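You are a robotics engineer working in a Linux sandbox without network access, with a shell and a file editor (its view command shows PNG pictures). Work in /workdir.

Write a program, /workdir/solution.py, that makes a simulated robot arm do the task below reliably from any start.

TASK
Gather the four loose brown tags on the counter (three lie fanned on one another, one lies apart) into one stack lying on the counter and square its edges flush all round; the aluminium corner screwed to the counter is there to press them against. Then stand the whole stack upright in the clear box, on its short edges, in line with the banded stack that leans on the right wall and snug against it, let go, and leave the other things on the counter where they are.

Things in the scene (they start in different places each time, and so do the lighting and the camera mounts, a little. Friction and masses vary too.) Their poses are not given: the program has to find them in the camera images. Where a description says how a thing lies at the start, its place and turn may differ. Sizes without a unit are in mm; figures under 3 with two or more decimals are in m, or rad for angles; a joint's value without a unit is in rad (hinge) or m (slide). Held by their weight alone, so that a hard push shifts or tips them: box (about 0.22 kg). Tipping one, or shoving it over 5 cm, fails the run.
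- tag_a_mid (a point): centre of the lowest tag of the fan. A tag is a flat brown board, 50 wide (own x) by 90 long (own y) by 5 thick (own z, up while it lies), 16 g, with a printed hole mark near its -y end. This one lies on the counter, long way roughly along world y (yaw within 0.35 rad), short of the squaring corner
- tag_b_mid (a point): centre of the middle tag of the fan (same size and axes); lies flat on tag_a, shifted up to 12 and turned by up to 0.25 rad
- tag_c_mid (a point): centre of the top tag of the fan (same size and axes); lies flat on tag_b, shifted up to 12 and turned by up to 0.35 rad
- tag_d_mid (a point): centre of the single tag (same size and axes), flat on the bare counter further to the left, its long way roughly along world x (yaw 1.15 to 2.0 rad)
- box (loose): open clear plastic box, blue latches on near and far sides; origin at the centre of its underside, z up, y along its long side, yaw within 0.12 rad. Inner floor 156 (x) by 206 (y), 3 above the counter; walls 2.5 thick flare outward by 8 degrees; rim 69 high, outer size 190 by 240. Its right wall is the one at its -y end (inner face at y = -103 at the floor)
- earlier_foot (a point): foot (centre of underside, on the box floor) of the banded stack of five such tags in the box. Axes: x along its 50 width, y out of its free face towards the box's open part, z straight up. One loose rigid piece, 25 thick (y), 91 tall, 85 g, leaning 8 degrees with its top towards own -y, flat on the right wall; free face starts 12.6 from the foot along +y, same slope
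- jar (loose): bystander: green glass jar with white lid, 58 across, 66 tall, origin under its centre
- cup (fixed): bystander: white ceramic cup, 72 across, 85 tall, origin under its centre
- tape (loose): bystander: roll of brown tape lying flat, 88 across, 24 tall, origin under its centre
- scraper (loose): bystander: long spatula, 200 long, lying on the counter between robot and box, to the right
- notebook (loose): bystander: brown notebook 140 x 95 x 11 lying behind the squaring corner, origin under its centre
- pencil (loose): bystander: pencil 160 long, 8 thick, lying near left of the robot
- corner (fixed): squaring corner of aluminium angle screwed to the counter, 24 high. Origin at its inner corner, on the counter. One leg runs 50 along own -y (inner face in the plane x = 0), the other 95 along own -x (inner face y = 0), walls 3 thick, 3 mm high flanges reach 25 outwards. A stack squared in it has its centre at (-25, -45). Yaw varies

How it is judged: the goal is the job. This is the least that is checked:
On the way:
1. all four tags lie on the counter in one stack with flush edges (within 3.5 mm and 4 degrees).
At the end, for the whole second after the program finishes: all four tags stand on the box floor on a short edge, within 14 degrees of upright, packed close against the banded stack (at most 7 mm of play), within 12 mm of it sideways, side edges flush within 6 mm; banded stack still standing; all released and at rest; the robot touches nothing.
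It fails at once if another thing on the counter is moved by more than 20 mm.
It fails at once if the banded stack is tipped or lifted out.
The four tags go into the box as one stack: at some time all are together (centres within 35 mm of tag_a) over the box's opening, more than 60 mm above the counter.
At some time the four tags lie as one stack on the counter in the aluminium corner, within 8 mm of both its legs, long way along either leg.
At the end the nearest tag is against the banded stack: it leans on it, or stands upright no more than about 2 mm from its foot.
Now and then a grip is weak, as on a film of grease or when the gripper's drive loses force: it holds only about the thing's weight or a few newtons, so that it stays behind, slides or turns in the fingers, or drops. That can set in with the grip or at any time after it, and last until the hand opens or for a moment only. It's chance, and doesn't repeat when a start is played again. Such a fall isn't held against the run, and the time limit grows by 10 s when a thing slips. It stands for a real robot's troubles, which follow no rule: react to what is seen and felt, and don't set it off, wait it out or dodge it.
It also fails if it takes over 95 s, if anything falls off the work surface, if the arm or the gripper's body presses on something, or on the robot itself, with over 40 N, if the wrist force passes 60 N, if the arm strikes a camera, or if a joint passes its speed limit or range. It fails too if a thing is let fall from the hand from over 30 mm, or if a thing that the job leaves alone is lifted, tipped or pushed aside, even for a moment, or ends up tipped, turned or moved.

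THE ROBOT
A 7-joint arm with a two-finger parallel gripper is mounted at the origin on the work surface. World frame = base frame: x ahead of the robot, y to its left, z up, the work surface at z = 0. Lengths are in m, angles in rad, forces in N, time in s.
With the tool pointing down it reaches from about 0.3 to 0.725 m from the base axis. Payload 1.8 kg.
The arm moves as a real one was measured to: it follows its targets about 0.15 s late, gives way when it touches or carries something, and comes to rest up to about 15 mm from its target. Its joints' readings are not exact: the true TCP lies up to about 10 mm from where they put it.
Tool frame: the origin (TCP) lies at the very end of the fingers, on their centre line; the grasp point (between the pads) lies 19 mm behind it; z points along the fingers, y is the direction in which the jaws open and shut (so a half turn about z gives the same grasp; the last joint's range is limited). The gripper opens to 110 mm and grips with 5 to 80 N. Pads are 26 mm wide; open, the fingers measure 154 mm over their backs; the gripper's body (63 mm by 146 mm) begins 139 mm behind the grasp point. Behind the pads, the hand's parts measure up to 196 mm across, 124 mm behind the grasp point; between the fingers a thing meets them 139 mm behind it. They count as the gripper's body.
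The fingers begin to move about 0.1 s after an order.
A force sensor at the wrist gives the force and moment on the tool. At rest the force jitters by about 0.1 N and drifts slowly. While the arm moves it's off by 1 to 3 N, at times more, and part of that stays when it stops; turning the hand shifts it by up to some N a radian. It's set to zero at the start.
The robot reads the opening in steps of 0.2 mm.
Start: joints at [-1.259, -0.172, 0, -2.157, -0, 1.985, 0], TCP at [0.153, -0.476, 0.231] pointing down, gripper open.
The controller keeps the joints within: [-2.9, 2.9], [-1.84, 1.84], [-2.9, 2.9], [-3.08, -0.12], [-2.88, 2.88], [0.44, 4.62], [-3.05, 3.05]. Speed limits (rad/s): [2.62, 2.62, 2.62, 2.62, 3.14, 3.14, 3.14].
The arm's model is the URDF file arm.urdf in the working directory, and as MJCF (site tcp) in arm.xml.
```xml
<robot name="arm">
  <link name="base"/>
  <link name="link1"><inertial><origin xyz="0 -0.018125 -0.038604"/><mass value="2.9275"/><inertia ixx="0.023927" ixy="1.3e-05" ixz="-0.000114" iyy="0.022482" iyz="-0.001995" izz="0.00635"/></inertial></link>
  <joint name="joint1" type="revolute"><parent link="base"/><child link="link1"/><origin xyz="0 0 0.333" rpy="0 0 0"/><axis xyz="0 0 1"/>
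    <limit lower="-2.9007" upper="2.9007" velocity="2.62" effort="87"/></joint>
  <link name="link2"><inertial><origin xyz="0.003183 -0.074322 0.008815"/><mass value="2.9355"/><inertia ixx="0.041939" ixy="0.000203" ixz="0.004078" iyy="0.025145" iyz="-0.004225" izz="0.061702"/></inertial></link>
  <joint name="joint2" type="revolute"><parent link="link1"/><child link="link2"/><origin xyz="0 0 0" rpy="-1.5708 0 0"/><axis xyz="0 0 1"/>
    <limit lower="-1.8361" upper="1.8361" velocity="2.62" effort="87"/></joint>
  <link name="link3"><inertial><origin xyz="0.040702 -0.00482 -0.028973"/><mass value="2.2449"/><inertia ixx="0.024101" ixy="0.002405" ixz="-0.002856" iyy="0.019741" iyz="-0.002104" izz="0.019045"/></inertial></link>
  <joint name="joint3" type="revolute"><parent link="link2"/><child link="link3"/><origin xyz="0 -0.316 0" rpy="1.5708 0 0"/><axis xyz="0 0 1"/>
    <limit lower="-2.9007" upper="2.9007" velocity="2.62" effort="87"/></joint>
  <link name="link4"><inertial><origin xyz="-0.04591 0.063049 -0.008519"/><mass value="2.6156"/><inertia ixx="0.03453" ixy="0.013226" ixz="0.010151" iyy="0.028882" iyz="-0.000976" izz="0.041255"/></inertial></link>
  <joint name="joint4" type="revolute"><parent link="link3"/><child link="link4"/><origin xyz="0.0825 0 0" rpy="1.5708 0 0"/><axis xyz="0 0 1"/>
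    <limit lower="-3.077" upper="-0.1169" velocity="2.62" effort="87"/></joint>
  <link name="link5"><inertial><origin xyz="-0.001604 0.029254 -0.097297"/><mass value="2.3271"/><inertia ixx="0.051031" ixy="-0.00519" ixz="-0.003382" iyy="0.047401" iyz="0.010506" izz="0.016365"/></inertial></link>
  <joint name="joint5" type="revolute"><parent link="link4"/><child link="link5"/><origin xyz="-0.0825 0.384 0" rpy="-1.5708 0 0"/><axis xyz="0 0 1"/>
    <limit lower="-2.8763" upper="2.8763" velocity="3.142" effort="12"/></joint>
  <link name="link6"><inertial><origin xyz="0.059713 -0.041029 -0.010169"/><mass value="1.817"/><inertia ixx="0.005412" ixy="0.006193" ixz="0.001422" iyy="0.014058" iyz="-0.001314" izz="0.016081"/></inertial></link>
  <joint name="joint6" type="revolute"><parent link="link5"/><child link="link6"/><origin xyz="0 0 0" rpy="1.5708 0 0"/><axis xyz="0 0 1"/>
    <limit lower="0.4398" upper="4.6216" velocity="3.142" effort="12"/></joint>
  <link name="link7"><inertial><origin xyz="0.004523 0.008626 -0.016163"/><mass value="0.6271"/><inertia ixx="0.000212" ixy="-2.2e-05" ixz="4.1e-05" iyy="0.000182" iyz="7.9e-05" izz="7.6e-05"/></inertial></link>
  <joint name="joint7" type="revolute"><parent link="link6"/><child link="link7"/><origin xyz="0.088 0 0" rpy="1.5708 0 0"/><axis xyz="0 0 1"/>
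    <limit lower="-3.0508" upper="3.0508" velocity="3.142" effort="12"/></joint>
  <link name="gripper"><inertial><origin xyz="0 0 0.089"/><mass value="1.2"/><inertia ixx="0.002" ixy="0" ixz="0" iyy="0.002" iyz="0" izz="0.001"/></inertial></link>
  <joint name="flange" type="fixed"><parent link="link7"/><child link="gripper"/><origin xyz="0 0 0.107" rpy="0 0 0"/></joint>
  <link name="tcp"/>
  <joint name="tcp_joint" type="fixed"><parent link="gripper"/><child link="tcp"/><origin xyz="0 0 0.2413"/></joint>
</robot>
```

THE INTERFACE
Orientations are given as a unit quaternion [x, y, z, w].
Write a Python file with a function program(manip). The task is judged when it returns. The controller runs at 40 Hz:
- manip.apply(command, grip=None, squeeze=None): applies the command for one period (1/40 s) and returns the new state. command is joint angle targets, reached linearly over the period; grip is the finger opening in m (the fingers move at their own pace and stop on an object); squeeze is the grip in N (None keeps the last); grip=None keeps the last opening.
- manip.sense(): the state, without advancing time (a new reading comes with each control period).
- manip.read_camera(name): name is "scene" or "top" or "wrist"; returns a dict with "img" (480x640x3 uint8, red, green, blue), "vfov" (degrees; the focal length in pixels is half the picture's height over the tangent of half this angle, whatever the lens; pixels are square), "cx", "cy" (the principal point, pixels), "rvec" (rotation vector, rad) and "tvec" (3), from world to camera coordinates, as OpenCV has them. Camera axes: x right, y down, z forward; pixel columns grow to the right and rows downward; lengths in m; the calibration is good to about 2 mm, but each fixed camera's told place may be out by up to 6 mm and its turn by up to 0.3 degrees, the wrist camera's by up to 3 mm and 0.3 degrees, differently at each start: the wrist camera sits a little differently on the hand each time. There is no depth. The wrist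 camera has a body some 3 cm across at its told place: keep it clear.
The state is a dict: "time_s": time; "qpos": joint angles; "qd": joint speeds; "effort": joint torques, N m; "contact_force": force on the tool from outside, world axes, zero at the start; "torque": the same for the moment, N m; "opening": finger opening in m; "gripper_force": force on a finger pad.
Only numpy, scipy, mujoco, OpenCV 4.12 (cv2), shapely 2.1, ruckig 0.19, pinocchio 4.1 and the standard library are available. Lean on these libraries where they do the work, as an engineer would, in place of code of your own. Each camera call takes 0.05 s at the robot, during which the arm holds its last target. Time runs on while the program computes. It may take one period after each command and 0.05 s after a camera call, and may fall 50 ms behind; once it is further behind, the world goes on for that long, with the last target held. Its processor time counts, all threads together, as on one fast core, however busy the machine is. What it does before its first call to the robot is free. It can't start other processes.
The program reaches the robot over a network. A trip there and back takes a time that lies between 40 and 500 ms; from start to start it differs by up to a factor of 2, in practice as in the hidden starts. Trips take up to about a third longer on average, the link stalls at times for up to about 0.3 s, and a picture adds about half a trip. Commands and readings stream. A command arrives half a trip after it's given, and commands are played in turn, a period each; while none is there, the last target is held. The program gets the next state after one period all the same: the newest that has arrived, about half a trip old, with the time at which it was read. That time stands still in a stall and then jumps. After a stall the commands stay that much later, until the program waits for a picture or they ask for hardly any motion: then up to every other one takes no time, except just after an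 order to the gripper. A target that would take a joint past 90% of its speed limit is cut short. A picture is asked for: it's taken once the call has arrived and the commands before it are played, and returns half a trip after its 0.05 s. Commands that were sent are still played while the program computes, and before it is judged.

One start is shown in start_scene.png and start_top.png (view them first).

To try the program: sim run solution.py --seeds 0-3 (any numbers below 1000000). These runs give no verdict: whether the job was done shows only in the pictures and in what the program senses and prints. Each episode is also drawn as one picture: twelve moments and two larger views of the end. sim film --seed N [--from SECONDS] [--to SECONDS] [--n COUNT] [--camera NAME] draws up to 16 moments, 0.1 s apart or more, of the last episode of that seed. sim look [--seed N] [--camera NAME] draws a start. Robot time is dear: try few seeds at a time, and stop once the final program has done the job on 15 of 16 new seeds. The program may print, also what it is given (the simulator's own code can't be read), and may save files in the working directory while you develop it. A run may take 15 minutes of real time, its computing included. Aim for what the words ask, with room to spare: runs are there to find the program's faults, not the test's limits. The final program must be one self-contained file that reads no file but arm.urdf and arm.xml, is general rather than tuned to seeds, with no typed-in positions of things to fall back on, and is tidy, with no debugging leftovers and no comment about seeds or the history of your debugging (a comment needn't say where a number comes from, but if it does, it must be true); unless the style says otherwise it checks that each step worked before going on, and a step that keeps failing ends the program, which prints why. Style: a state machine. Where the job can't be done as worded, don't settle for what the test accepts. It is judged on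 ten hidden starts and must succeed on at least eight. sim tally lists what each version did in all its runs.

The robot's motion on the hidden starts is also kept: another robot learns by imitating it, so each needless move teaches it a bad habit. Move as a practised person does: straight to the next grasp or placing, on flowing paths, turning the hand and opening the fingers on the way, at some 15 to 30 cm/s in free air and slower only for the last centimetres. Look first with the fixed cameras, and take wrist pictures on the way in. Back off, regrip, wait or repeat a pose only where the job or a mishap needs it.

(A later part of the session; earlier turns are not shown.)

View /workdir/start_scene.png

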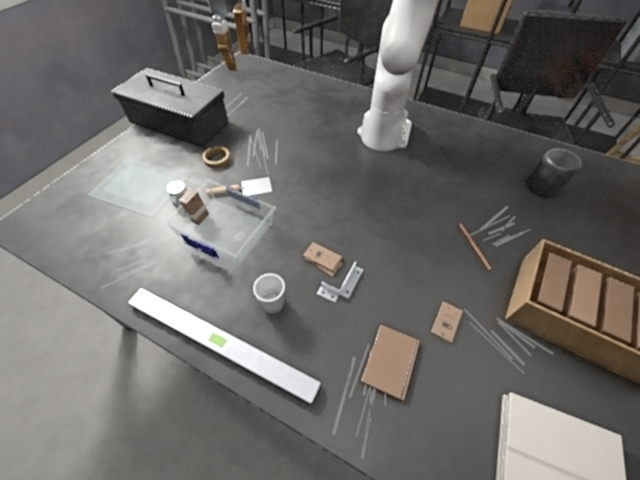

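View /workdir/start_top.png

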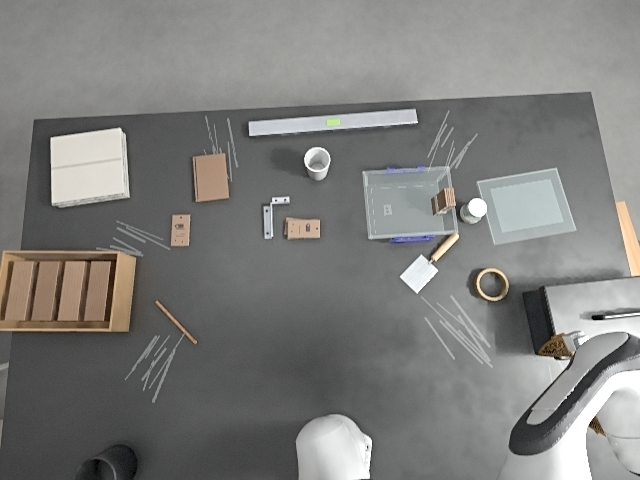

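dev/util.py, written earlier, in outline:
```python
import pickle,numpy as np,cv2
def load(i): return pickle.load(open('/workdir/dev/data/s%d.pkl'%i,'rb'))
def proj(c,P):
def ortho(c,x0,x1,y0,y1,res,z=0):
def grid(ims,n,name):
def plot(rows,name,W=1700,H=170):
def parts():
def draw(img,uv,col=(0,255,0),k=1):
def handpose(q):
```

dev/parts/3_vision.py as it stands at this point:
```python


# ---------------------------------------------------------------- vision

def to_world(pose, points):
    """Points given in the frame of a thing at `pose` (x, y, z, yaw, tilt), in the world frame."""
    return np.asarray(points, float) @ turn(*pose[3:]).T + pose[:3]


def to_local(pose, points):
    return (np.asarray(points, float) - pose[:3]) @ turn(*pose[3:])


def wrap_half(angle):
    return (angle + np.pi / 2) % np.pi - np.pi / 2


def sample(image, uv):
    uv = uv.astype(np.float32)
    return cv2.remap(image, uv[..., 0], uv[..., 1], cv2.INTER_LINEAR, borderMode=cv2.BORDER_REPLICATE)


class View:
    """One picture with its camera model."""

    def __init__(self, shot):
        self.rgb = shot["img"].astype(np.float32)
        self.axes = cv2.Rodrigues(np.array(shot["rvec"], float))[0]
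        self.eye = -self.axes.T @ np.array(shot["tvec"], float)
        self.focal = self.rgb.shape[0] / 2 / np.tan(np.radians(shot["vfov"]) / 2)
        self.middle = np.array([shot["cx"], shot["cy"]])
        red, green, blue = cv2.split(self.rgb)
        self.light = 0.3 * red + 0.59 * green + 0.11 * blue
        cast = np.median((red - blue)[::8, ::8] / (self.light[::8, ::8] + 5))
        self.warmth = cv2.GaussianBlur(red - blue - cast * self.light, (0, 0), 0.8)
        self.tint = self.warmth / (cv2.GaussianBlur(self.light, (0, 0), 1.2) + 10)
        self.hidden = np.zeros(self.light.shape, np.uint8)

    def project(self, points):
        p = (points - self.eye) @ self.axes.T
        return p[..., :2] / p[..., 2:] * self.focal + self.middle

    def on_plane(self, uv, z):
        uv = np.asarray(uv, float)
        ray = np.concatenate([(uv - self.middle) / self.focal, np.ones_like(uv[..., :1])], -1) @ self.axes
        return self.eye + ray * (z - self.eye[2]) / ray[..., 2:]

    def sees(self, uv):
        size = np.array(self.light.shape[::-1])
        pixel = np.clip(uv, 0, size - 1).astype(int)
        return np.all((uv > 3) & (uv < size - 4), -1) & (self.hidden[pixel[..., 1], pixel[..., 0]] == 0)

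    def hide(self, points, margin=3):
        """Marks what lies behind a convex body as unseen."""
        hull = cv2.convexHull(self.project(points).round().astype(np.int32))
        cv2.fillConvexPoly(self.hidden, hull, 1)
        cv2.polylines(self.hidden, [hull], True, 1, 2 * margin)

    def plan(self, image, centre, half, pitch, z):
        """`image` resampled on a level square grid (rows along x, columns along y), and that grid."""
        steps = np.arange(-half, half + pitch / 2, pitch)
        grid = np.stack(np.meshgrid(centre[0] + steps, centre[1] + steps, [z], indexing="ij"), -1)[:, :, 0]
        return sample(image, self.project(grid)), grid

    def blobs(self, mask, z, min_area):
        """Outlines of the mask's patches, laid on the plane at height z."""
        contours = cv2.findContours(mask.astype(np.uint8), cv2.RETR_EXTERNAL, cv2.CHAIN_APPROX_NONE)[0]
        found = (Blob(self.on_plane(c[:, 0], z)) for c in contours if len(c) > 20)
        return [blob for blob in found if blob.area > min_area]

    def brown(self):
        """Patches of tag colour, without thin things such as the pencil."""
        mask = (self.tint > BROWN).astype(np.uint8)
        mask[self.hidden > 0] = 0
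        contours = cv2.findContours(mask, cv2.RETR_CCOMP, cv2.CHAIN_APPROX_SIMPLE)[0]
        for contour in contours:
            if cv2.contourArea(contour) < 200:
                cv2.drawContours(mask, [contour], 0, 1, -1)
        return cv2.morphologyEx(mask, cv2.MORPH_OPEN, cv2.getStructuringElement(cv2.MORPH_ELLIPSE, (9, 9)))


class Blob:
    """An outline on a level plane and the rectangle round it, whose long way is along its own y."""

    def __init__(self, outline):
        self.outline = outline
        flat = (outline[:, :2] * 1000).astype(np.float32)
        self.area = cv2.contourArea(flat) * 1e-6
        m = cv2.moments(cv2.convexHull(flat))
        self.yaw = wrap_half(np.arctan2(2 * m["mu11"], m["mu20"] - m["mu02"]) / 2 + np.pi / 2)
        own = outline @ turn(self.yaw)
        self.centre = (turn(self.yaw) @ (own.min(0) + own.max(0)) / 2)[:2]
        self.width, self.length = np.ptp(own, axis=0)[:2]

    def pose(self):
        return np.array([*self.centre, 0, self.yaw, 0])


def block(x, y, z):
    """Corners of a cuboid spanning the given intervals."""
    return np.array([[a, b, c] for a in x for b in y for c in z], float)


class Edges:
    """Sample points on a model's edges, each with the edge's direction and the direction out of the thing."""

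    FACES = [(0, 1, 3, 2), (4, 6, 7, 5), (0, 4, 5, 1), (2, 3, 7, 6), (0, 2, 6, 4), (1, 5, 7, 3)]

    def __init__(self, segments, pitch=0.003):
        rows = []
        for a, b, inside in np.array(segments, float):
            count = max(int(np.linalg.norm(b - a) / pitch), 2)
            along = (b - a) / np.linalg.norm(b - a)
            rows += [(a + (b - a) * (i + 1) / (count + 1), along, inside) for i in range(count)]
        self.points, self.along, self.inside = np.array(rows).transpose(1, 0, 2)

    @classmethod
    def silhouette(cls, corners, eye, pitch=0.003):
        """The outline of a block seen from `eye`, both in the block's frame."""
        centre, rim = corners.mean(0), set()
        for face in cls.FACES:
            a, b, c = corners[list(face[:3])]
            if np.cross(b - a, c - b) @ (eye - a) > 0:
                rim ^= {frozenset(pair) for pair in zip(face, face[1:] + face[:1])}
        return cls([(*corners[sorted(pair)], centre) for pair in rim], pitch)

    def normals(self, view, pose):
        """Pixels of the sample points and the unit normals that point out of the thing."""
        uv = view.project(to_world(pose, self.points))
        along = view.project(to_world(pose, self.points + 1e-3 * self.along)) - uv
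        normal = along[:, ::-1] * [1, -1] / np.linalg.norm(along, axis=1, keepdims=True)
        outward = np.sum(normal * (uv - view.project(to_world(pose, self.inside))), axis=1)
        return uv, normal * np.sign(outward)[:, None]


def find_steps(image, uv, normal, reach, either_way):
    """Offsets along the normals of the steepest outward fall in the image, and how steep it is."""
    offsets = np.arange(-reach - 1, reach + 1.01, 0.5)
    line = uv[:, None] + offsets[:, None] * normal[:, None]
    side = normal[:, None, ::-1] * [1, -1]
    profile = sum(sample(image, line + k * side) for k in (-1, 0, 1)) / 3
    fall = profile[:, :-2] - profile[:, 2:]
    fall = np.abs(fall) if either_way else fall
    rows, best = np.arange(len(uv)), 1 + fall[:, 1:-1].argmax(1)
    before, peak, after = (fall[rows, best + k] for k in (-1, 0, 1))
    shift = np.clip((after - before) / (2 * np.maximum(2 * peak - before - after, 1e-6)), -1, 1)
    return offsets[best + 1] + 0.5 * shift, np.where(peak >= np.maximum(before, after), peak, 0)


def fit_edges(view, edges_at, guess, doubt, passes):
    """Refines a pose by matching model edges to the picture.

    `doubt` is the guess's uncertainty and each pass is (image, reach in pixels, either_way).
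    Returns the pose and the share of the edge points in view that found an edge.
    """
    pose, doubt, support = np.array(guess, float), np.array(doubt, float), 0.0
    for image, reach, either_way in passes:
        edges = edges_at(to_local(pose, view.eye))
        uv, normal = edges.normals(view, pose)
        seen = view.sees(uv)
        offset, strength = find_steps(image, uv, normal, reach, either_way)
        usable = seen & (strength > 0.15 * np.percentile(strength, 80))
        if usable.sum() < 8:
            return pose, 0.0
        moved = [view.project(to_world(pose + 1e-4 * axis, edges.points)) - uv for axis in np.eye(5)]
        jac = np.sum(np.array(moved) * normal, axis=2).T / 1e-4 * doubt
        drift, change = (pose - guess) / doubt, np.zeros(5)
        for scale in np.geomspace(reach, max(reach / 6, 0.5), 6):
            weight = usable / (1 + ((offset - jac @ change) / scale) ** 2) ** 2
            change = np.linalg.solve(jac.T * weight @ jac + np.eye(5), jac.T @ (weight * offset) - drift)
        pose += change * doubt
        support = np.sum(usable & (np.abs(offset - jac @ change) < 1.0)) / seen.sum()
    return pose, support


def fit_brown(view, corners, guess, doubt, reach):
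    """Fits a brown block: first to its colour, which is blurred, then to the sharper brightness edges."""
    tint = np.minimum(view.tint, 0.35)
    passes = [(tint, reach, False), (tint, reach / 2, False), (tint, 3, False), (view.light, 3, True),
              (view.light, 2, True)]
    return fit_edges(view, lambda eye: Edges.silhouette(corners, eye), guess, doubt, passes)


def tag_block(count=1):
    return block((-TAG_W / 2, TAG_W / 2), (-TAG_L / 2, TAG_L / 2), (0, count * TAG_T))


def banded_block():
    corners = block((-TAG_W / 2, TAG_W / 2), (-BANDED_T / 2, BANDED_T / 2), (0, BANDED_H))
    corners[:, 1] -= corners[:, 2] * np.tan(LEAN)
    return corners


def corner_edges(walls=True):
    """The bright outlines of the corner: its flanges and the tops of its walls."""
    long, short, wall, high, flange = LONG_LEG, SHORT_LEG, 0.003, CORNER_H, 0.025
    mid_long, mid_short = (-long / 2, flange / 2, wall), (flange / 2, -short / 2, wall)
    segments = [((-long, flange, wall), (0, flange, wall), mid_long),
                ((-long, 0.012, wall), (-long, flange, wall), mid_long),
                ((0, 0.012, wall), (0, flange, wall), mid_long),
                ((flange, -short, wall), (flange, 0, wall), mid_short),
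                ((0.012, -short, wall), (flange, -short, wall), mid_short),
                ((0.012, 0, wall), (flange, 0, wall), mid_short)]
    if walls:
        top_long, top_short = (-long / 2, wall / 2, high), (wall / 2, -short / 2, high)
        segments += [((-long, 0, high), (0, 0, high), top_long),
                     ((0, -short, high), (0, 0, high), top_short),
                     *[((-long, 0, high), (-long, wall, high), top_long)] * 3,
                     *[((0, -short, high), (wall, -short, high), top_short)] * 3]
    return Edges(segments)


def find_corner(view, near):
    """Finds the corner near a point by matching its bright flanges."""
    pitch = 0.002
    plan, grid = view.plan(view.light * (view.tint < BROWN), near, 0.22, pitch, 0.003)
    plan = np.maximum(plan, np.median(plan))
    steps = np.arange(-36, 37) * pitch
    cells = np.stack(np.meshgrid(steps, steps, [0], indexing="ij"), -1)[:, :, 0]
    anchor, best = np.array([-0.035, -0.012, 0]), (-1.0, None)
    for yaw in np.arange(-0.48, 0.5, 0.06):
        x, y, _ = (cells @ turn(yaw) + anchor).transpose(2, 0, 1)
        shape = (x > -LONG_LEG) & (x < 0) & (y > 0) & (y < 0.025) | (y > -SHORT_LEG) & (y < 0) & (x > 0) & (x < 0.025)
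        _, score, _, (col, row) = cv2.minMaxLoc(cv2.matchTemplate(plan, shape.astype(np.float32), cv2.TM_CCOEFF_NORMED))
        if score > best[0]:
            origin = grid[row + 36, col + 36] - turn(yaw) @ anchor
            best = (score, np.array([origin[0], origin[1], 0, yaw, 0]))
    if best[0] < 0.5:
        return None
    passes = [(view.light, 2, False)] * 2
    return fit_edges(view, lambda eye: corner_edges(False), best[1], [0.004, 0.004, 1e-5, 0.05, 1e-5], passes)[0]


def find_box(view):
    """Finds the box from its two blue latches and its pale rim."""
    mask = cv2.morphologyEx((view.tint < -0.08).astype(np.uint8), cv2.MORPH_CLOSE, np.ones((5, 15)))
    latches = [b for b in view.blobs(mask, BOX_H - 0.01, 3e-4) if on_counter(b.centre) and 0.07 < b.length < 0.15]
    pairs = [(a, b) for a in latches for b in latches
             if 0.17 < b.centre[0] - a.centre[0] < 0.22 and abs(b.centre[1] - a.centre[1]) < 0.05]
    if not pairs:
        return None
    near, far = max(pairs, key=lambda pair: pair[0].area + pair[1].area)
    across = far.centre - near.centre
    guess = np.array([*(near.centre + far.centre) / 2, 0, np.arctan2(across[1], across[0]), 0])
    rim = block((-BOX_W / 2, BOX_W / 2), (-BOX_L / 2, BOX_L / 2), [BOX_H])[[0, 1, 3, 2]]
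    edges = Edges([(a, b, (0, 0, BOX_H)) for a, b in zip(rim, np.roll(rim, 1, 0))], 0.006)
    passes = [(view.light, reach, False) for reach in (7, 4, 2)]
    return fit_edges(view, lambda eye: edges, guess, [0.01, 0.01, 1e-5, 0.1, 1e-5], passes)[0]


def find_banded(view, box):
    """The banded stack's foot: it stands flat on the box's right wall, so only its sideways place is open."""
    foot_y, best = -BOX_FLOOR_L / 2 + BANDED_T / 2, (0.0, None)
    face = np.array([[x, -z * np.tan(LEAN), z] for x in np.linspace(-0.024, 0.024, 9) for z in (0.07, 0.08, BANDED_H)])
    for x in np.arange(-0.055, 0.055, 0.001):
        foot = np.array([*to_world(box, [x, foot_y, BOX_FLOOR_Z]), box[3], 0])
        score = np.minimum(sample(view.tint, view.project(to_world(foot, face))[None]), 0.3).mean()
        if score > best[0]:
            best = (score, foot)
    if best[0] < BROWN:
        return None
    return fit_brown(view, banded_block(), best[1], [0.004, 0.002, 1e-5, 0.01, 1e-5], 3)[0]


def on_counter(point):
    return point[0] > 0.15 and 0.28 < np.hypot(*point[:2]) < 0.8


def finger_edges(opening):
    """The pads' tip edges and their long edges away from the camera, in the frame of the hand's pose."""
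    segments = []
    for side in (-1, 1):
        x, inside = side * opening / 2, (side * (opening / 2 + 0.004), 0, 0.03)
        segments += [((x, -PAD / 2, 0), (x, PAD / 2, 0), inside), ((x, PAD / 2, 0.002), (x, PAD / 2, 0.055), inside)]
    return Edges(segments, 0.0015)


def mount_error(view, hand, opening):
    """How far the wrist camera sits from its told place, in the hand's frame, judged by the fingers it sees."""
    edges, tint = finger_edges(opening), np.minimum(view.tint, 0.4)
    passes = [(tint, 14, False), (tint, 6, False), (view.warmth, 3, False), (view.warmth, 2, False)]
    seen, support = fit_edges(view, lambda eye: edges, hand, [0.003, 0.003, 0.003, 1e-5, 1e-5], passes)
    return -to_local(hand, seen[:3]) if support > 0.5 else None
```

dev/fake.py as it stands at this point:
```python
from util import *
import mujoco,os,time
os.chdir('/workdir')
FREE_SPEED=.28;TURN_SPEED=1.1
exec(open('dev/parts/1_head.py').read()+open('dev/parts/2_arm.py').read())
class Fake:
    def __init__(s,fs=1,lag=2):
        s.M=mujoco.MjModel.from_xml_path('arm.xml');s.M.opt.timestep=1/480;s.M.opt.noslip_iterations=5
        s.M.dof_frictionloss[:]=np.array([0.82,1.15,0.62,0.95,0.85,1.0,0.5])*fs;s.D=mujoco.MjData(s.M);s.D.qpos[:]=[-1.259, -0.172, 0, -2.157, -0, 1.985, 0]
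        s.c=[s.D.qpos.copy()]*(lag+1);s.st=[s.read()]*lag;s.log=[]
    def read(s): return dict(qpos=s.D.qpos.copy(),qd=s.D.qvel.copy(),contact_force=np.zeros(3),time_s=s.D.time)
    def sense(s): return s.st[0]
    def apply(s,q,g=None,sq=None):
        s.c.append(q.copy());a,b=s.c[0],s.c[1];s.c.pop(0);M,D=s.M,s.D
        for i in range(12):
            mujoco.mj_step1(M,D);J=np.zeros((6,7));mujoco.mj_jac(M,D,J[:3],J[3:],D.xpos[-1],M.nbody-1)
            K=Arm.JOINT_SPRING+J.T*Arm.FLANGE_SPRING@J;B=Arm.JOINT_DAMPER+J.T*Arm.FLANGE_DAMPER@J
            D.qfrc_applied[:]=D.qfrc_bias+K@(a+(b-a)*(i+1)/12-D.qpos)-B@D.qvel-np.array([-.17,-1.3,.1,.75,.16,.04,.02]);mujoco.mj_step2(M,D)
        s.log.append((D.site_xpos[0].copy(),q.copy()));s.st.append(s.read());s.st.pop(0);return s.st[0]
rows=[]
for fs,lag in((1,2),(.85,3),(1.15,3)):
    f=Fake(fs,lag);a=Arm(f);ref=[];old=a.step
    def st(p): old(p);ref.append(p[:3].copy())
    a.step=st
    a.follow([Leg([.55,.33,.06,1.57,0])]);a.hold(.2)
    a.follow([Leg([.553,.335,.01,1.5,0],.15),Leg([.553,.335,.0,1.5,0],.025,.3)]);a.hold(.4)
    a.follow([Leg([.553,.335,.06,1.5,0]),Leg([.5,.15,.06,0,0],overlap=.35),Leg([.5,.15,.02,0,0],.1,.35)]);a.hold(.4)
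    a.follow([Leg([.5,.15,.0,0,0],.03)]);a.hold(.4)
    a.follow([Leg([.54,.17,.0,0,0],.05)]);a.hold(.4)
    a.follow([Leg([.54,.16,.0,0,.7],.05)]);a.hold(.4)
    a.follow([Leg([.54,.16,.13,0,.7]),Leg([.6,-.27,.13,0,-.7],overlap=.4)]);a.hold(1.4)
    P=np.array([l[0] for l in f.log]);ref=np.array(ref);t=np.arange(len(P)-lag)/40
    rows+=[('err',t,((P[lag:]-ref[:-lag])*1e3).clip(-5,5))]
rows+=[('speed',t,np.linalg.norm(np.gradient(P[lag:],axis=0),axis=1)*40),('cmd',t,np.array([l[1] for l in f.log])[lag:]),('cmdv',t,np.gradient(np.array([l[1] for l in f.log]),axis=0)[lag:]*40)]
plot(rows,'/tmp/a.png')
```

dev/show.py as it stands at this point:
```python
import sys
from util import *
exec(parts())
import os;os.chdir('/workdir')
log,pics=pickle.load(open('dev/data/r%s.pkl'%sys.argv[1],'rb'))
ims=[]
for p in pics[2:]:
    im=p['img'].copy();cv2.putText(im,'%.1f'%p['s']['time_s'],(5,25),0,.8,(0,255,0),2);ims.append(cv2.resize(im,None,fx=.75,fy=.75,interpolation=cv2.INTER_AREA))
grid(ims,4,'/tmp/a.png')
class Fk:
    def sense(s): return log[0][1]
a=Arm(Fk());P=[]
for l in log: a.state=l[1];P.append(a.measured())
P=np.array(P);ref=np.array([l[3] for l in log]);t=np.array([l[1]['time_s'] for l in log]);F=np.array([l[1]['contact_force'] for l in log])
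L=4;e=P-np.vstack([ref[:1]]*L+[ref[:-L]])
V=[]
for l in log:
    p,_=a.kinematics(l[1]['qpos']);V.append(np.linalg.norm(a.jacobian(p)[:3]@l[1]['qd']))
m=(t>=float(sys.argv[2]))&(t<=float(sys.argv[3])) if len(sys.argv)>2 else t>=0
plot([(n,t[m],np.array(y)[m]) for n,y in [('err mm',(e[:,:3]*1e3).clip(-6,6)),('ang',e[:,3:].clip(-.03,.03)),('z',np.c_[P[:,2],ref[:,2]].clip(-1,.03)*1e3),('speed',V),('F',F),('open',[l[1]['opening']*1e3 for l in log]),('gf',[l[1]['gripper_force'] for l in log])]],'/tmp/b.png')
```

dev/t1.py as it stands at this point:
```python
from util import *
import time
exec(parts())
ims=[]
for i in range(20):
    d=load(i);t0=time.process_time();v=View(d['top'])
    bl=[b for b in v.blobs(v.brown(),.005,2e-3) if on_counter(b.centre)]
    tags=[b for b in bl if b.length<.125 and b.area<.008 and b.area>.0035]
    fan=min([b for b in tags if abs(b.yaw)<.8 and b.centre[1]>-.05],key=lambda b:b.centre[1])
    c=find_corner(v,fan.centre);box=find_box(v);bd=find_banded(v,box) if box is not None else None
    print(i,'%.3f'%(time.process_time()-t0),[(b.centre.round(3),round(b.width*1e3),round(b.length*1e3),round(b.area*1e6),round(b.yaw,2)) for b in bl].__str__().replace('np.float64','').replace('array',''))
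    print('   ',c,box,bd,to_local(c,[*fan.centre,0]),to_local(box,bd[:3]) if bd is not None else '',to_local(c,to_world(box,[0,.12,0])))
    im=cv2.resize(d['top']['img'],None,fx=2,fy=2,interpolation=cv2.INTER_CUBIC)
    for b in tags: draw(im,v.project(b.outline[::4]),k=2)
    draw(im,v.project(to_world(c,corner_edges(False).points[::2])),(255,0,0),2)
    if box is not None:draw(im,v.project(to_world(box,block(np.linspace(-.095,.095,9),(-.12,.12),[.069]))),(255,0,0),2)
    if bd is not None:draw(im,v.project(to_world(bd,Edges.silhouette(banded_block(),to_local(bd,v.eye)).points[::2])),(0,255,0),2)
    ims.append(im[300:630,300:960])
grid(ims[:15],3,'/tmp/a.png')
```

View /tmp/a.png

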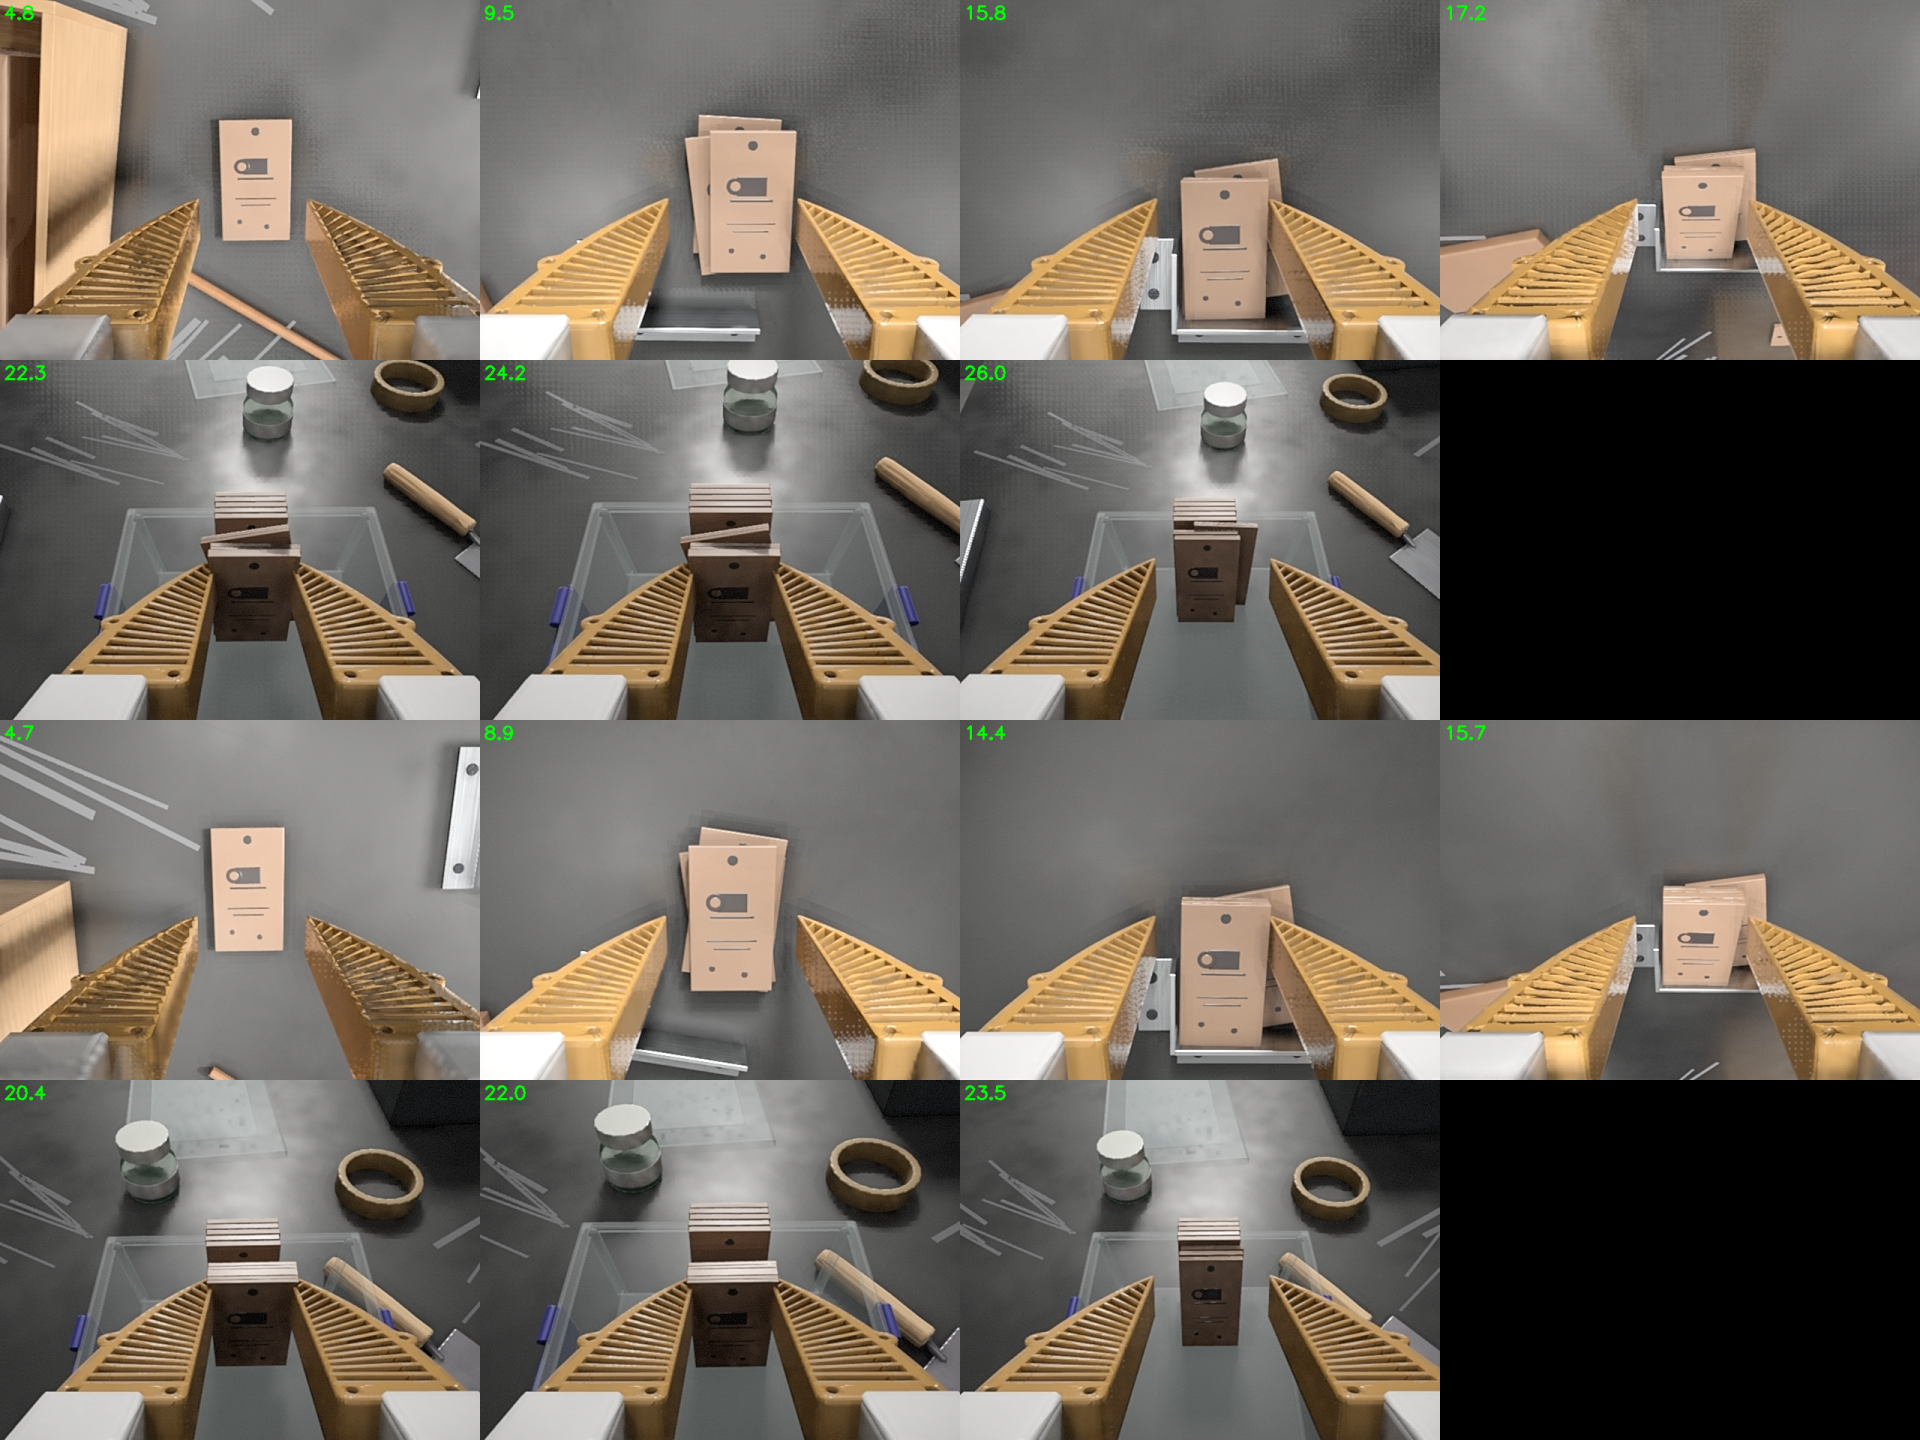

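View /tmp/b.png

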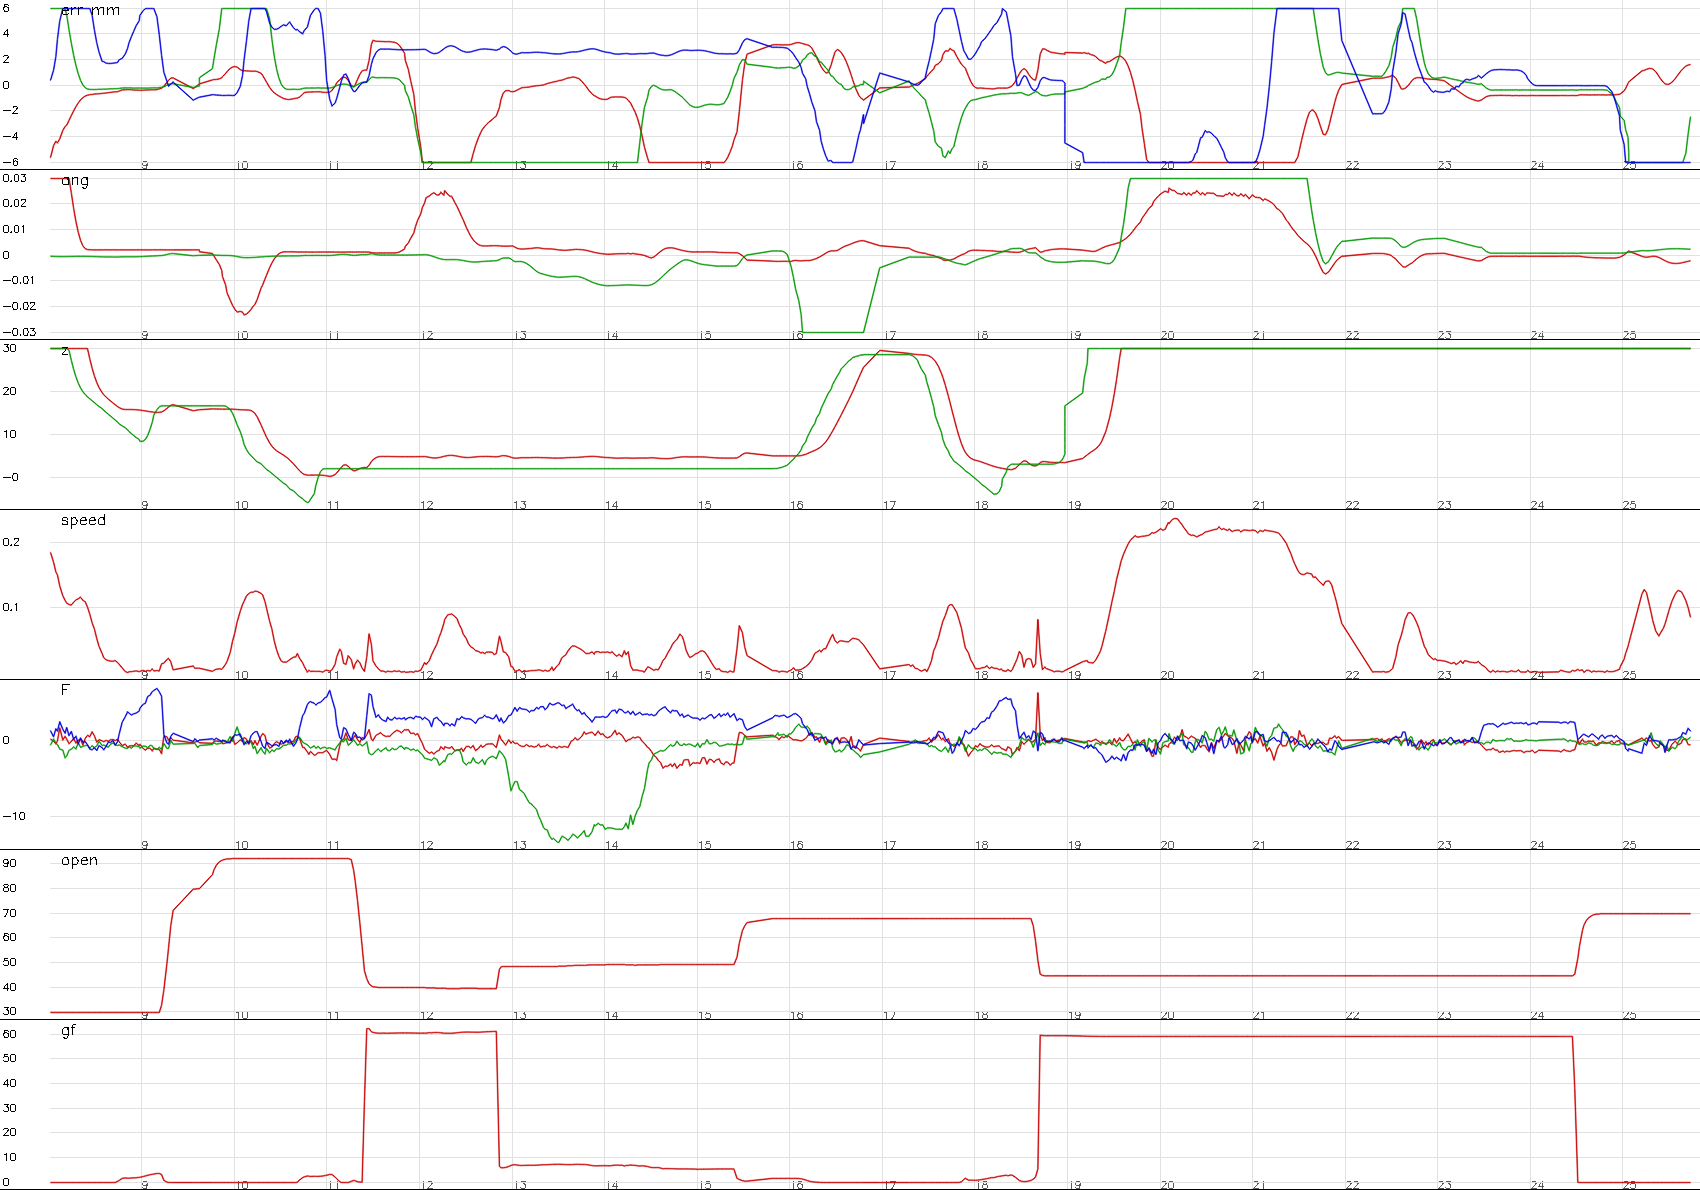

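```bash
cd /workdir/dev; python - <<'E'
p='parts/3_vision.py';s=open(p).read()
a=s.index("def find_steps");b=s.index("def tag_block")
s=s[:a]+'''def find_steps(image, uv, normal, reach, either_way):
    """Offsets along the normals of the steepest outward fall in the image, and whether it is a clear one."""
    offsets = np.arange(-reach - 1, reach + 1.01, 0.5)
    line = uv[:, None] + offsets[:, None] * normal[:, None]
    side = normal[:, None, ::-1] * [1, -1]
    profile = sum(sample(image, line + k * side) for k in (-1, 0, 1)) / 3
    fall = profile[:, :-2] - profile[:, 2:]
    fall = np.abs(fall) if either_way else fall
    rows, best = np.arange(len(uv)), 1 + fall[:, 1:-1].argmax(1)
    before, peak, after = (fall[rows, best + k] for k in (-1, 0, 1))
    shift = np.clip((after - before) / (2 * np.maximum(2 * peak - before - after, 1e-6)), -1, 1)
    clear = (peak >= np.maximum(before, after)) & (peak > max(0.15 * np.percentile(peak, 80), 0))
    return offsets[best + 1] + 0.5 * shift, clear


def search(view, cues, guess, radius):
    """Slides a pose level, by up to `radius`, to where its edges match the picture best."""
    steps = np.linspace(-radius, radius, 2 * int(radius / 0.0012) + 1)
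    shifts = np.stack(np.meshgrid(steps, steps, [0]), -1).reshape(-1, 3)
    score = np.zeros(len(shifts))
    for edges, image in cues:
        normal = edges.normals(view, guess)[1]
        uv = view.project(to_world(guess, edges.points) + shifts[:, None])
        fall = (sample(image, uv - 2 * normal) - sample(image, uv + 2 * normal)) * view.sees(uv)
        score += np.tanh(fall / (3 * fall.std() + 1e-6)).sum(1)
    return guess + np.r_[shifts[score.argmax()], 0, 0]


def fit_edges(view, cues, guess, doubt, reaches, either_way=False):
    """Refines a pose, uncertain by `doubt`, by matching model edges to falls in images.

    `cues` are pairs of edges and the image to seek them in; `reaches` are each pass's range in pixels.
    Returns the pose and the share of the edge points in view that found an edge.
    """
    pose, doubt, support = np.array(guess, float), np.array(doubt, float), 0.0
    points = np.vstack([edges.points for edges, _ in cues])
    for reach in reaches:
        found = []
        for edges, image in cues:
            uv, normal = edges.normals(view, pose)
            found.append((uv, normal, *find_steps(image, uv, normal, reach, either_way)))
        uv, normal, offset, clear = map(np.concatenate, zip(*found))
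        seen = view.sees(uv)
        usable = seen & clear
        if usable.sum() < 8:
            return pose, 0.0
        moved = [view.project(to_world(pose + 1e-4 * axis, points)) - uv for axis in np.eye(5)]
        jac = np.sum(np.array(moved) * normal, axis=2).T / 1e-4 * doubt
        drift, change = (pose - guess) / doubt, np.zeros(5)
        for scale in np.geomspace(reach, max(reach / 5, 0.8), 6):
            weight = usable / (1 + ((offset - jac @ change) / scale) ** 2) ** 2
            change = np.linalg.solve(jac.T * weight @ jac + np.eye(5), jac.T @ (weight * offset) - drift)
        pose += change * doubt
        support = np.sum(usable & (np.abs(offset - jac @ change) < 1.0)) / seen.sum()
    return pose, support


def fit_brown(view, corners, guess, doubt, radius=0.0, creases=()):
    """Fits a brown block: first to its colour, which is blurred, then to the sharper brightness edges.

    `creases` are further edges that are brighter on their inside.
    """
    def cues(pose, image):
        return [(Edges.silhouette(corners, to_local(pose, view.eye)), image), *((c, view.soft) for c in creases)]

    pose = search(view, cues(guess, view.warmth), guess, radius) if radius else guess
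    pose = fit_edges(view, cues(pose, view.warmth), pose, doubt, (7, 4, 3))[0]
    return fit_edges(view, cues(pose, view.light), pose, doubt, (2, 1.5), either_way=True)


'''+s[b:]
s=s.replace('''    passes = [(view.light, 2, False)] * 2
    return fit_edges(view, lambda eye: corner_edges(False), best[1], [0.004, 0.004, 1e-5, 0.05, 1e-5], passes)[0]''','''    return fit_edges(view, [(corner_edges(False), view.light)], best[1], [0.004, 0.004, FIXED, 0.05, FIXED], (2, 2))[0]''')
s=s.replace('''    passes = [(view.light, reach, False) for reach in (7, 4, 2)]
    return fit_edges(view, lambda eye: edges, guess, [0.01, 0.01, 1e-5, 0.1, 1e-5], passes)[0]''','''    return fit_edges(view, [(edges, view.light)], guess, [0.01, 0.01, FIXED, 0.1, FIXED], (7, 4, 2))[0]''')
s=s.replace('''    return fit_brown(view, banded_block(), best[1], [0.004, 0.002, 1e-5, 0.01, 1e-5], 3)[0]''','''    return fit_brown(view, banded_block(), best[1], [0.004, 0.001, FIXED, 0.003, FIXED])[0]''')
s=s.replace('''    edges, tint = finger_edges(opening), np.minimum(view.tint, 0.4)
    passes = [(tint, 14, False), (tint, 6, False), (view.warmth, 3, False), (view.warmth, 2, False)]
    seen, support = fit_edges(view, lambda eye: edges, hand, [0.003, 0.003, 0.003, 1e-5, 1e-5], passes)
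''','''    edges, doubt = finger_edges(opening), [0.003, 0.003, 0.003, FIXED, FIXED]
    seen = fit_edges(view, [(edges, np.minimum(view.tint, 0.4))], hand, doubt, (14, 6))[0]
    seen, support = fit_edges(view, [(edges, view.warmth)], seen, doubt, (3, 2))
''')
s=s.replace('''        self.tint = self.warmth / (cv2.GaussianBlur(self.light, (0, 0), 1.2) + 10)''','''        self.soft = cv2.GaussianBlur(self.light, (0, 0), 1.6)
        self.tint = self.warmth / (self.soft + 10)''')
s+='''

def fit_banded(view, guess, doubt, radius):
    """The banded stack seen from the box's open side: its outline and the near edge of its top."""
    corners = banded_block()
    crease = Edges([(corners[3], corners[7], corners[1])], 0.002)
    return fit_brown(view, corners, guess, doubt, radius, [crease])


def fit_upright(view, guess, doubt):
    """The four tags with their rear end up: their outline and both long edges of that end."""
    corners = tag_block(4)
    creases = Edges([(corners[1], corners[5], corners[0]), (corners[0], corners[4], corners[1])], 0.002)
    return fit_brown(view, corners, guess, doubt, 0, [creases])
'''
open(p,'w').write(s)
open('parts/1_head.py','a').write('FIXED = 1e-5    # the doubt in a coordinate that a fit is to leave alone\n')
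E
cat > t2.py <<'E'
from util import *
import sys,time
exec(parts())
ims=[]
for sd in sys.argv[1:]:
    log,pics=pickle.load(open('data/r%s.pkl'%sd,'rb'))
    top=View(pics[0]);bd=find_banded(top,find_box(top))
    for i in (-3,-2):
        v=wview(globals(),pics,i);h=v.hand;t0=time.process_time()
        held=np.array([*(h[:3]+turn(h[3],h[4]-GRIP_TILT)@[0,.021,-.007]),h[3],h[4]-GRIP_TILT])
        hp,hs=fit_upright(v,held,[.002,.003,.002,.01,.03])
        v.hide(to_world(hp,tag_block(4)),1)
        b,s=fit_banded(v,bd,[.004,.004,.005,.03,FIXED],.024 if i==-3 else .004);
        print(sd,i,'%.3f'%(time.process_time()-t0),'held',to_local(held,hp[:3])*1e3,(hp-held)[3:],round(hs,2),'banded',(b-bd)*1e3,round(s,2),'foot',to_local(b,to_world(hp,[0,.045,0]))*1e3);bd=b
        im=cv2.resize(pics[i]['img'],None,fx=3,fy=3,interpolation=cv2.INTER_CUBIC)
        draw(im,v.project(to_world(hp,Edges.silhouette(tag_block(4),to_local(hp,v.eye)).points)),k=3)
        draw(im,v.project(to_world(hp,tag_block(4))),k=3)
        draw(im,v.project(to_world(b,Edges.silhouette(banded_block(),to_local(b,v.eye)).points)),(255,0,0),k=3)
        draw(im,v.project(to_world(b,banded_block())),(255,0,0),k=3)
        ims.append(im[440:1200,770:1240])
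grid(ims,4,'/tmp/a.png')
E
python t2.py 1 2 3
```

View /tmp/a.png

```text
1 -3 0.044 held [ 3.2351 -1.0632 -2.5578] [-0.0031 -0.0017] 0.23 banded [ 12.0608 -13.7623  -6.0607  24.0624   0.    ] 0.83 foot [-6.1704 42.447  27.6284]
1 -2 0.018 held [-2.2824 -0.4289 -2.2975] [0.0043 0.0037] 0.57 banded [-1.1886 -1.4189  4.3442 11.1572 -0.    ] 0.9 foot [-0.096   7.3755  1.1571]
2 -3 0.041 held [-0.1867  2.2367 -3.0486] [-0.0076 -0.0472] 0.47 banded [-0.1471 -6.6696 -2.2664 10.7763  0.    ] 0.66 foot [ 0.1922 44.4248 20.3295]
2 -2 0.017 held [-0.0439  2.1126 -1.991 ] [-0.0069 -0.0207] 0.55 banded [-0.4638  1.2161  0.4087  1.6915  0.    ] 0.82 foot [-0.9259 27.8185 -5.9863]
3 -3 0.039 held [-0.1714  0.4418 -2.8843] [ 0.0136 -0.0124] 0.63 banded [ 4.9266 -1.0068 -5.4727 21.8124  0.    ] 0.91 foot [-4.3345 39.3816 25.0519]
3 -2 0.016 held [-0.1795  0.5219 -2.5706] [ 0.0125 -0.0031] 0.61 banded [-0.4713  1.2973  1.2796  1.173   0.    ] 0.96 foot [-0.9443 30.9443  0.5461]
```

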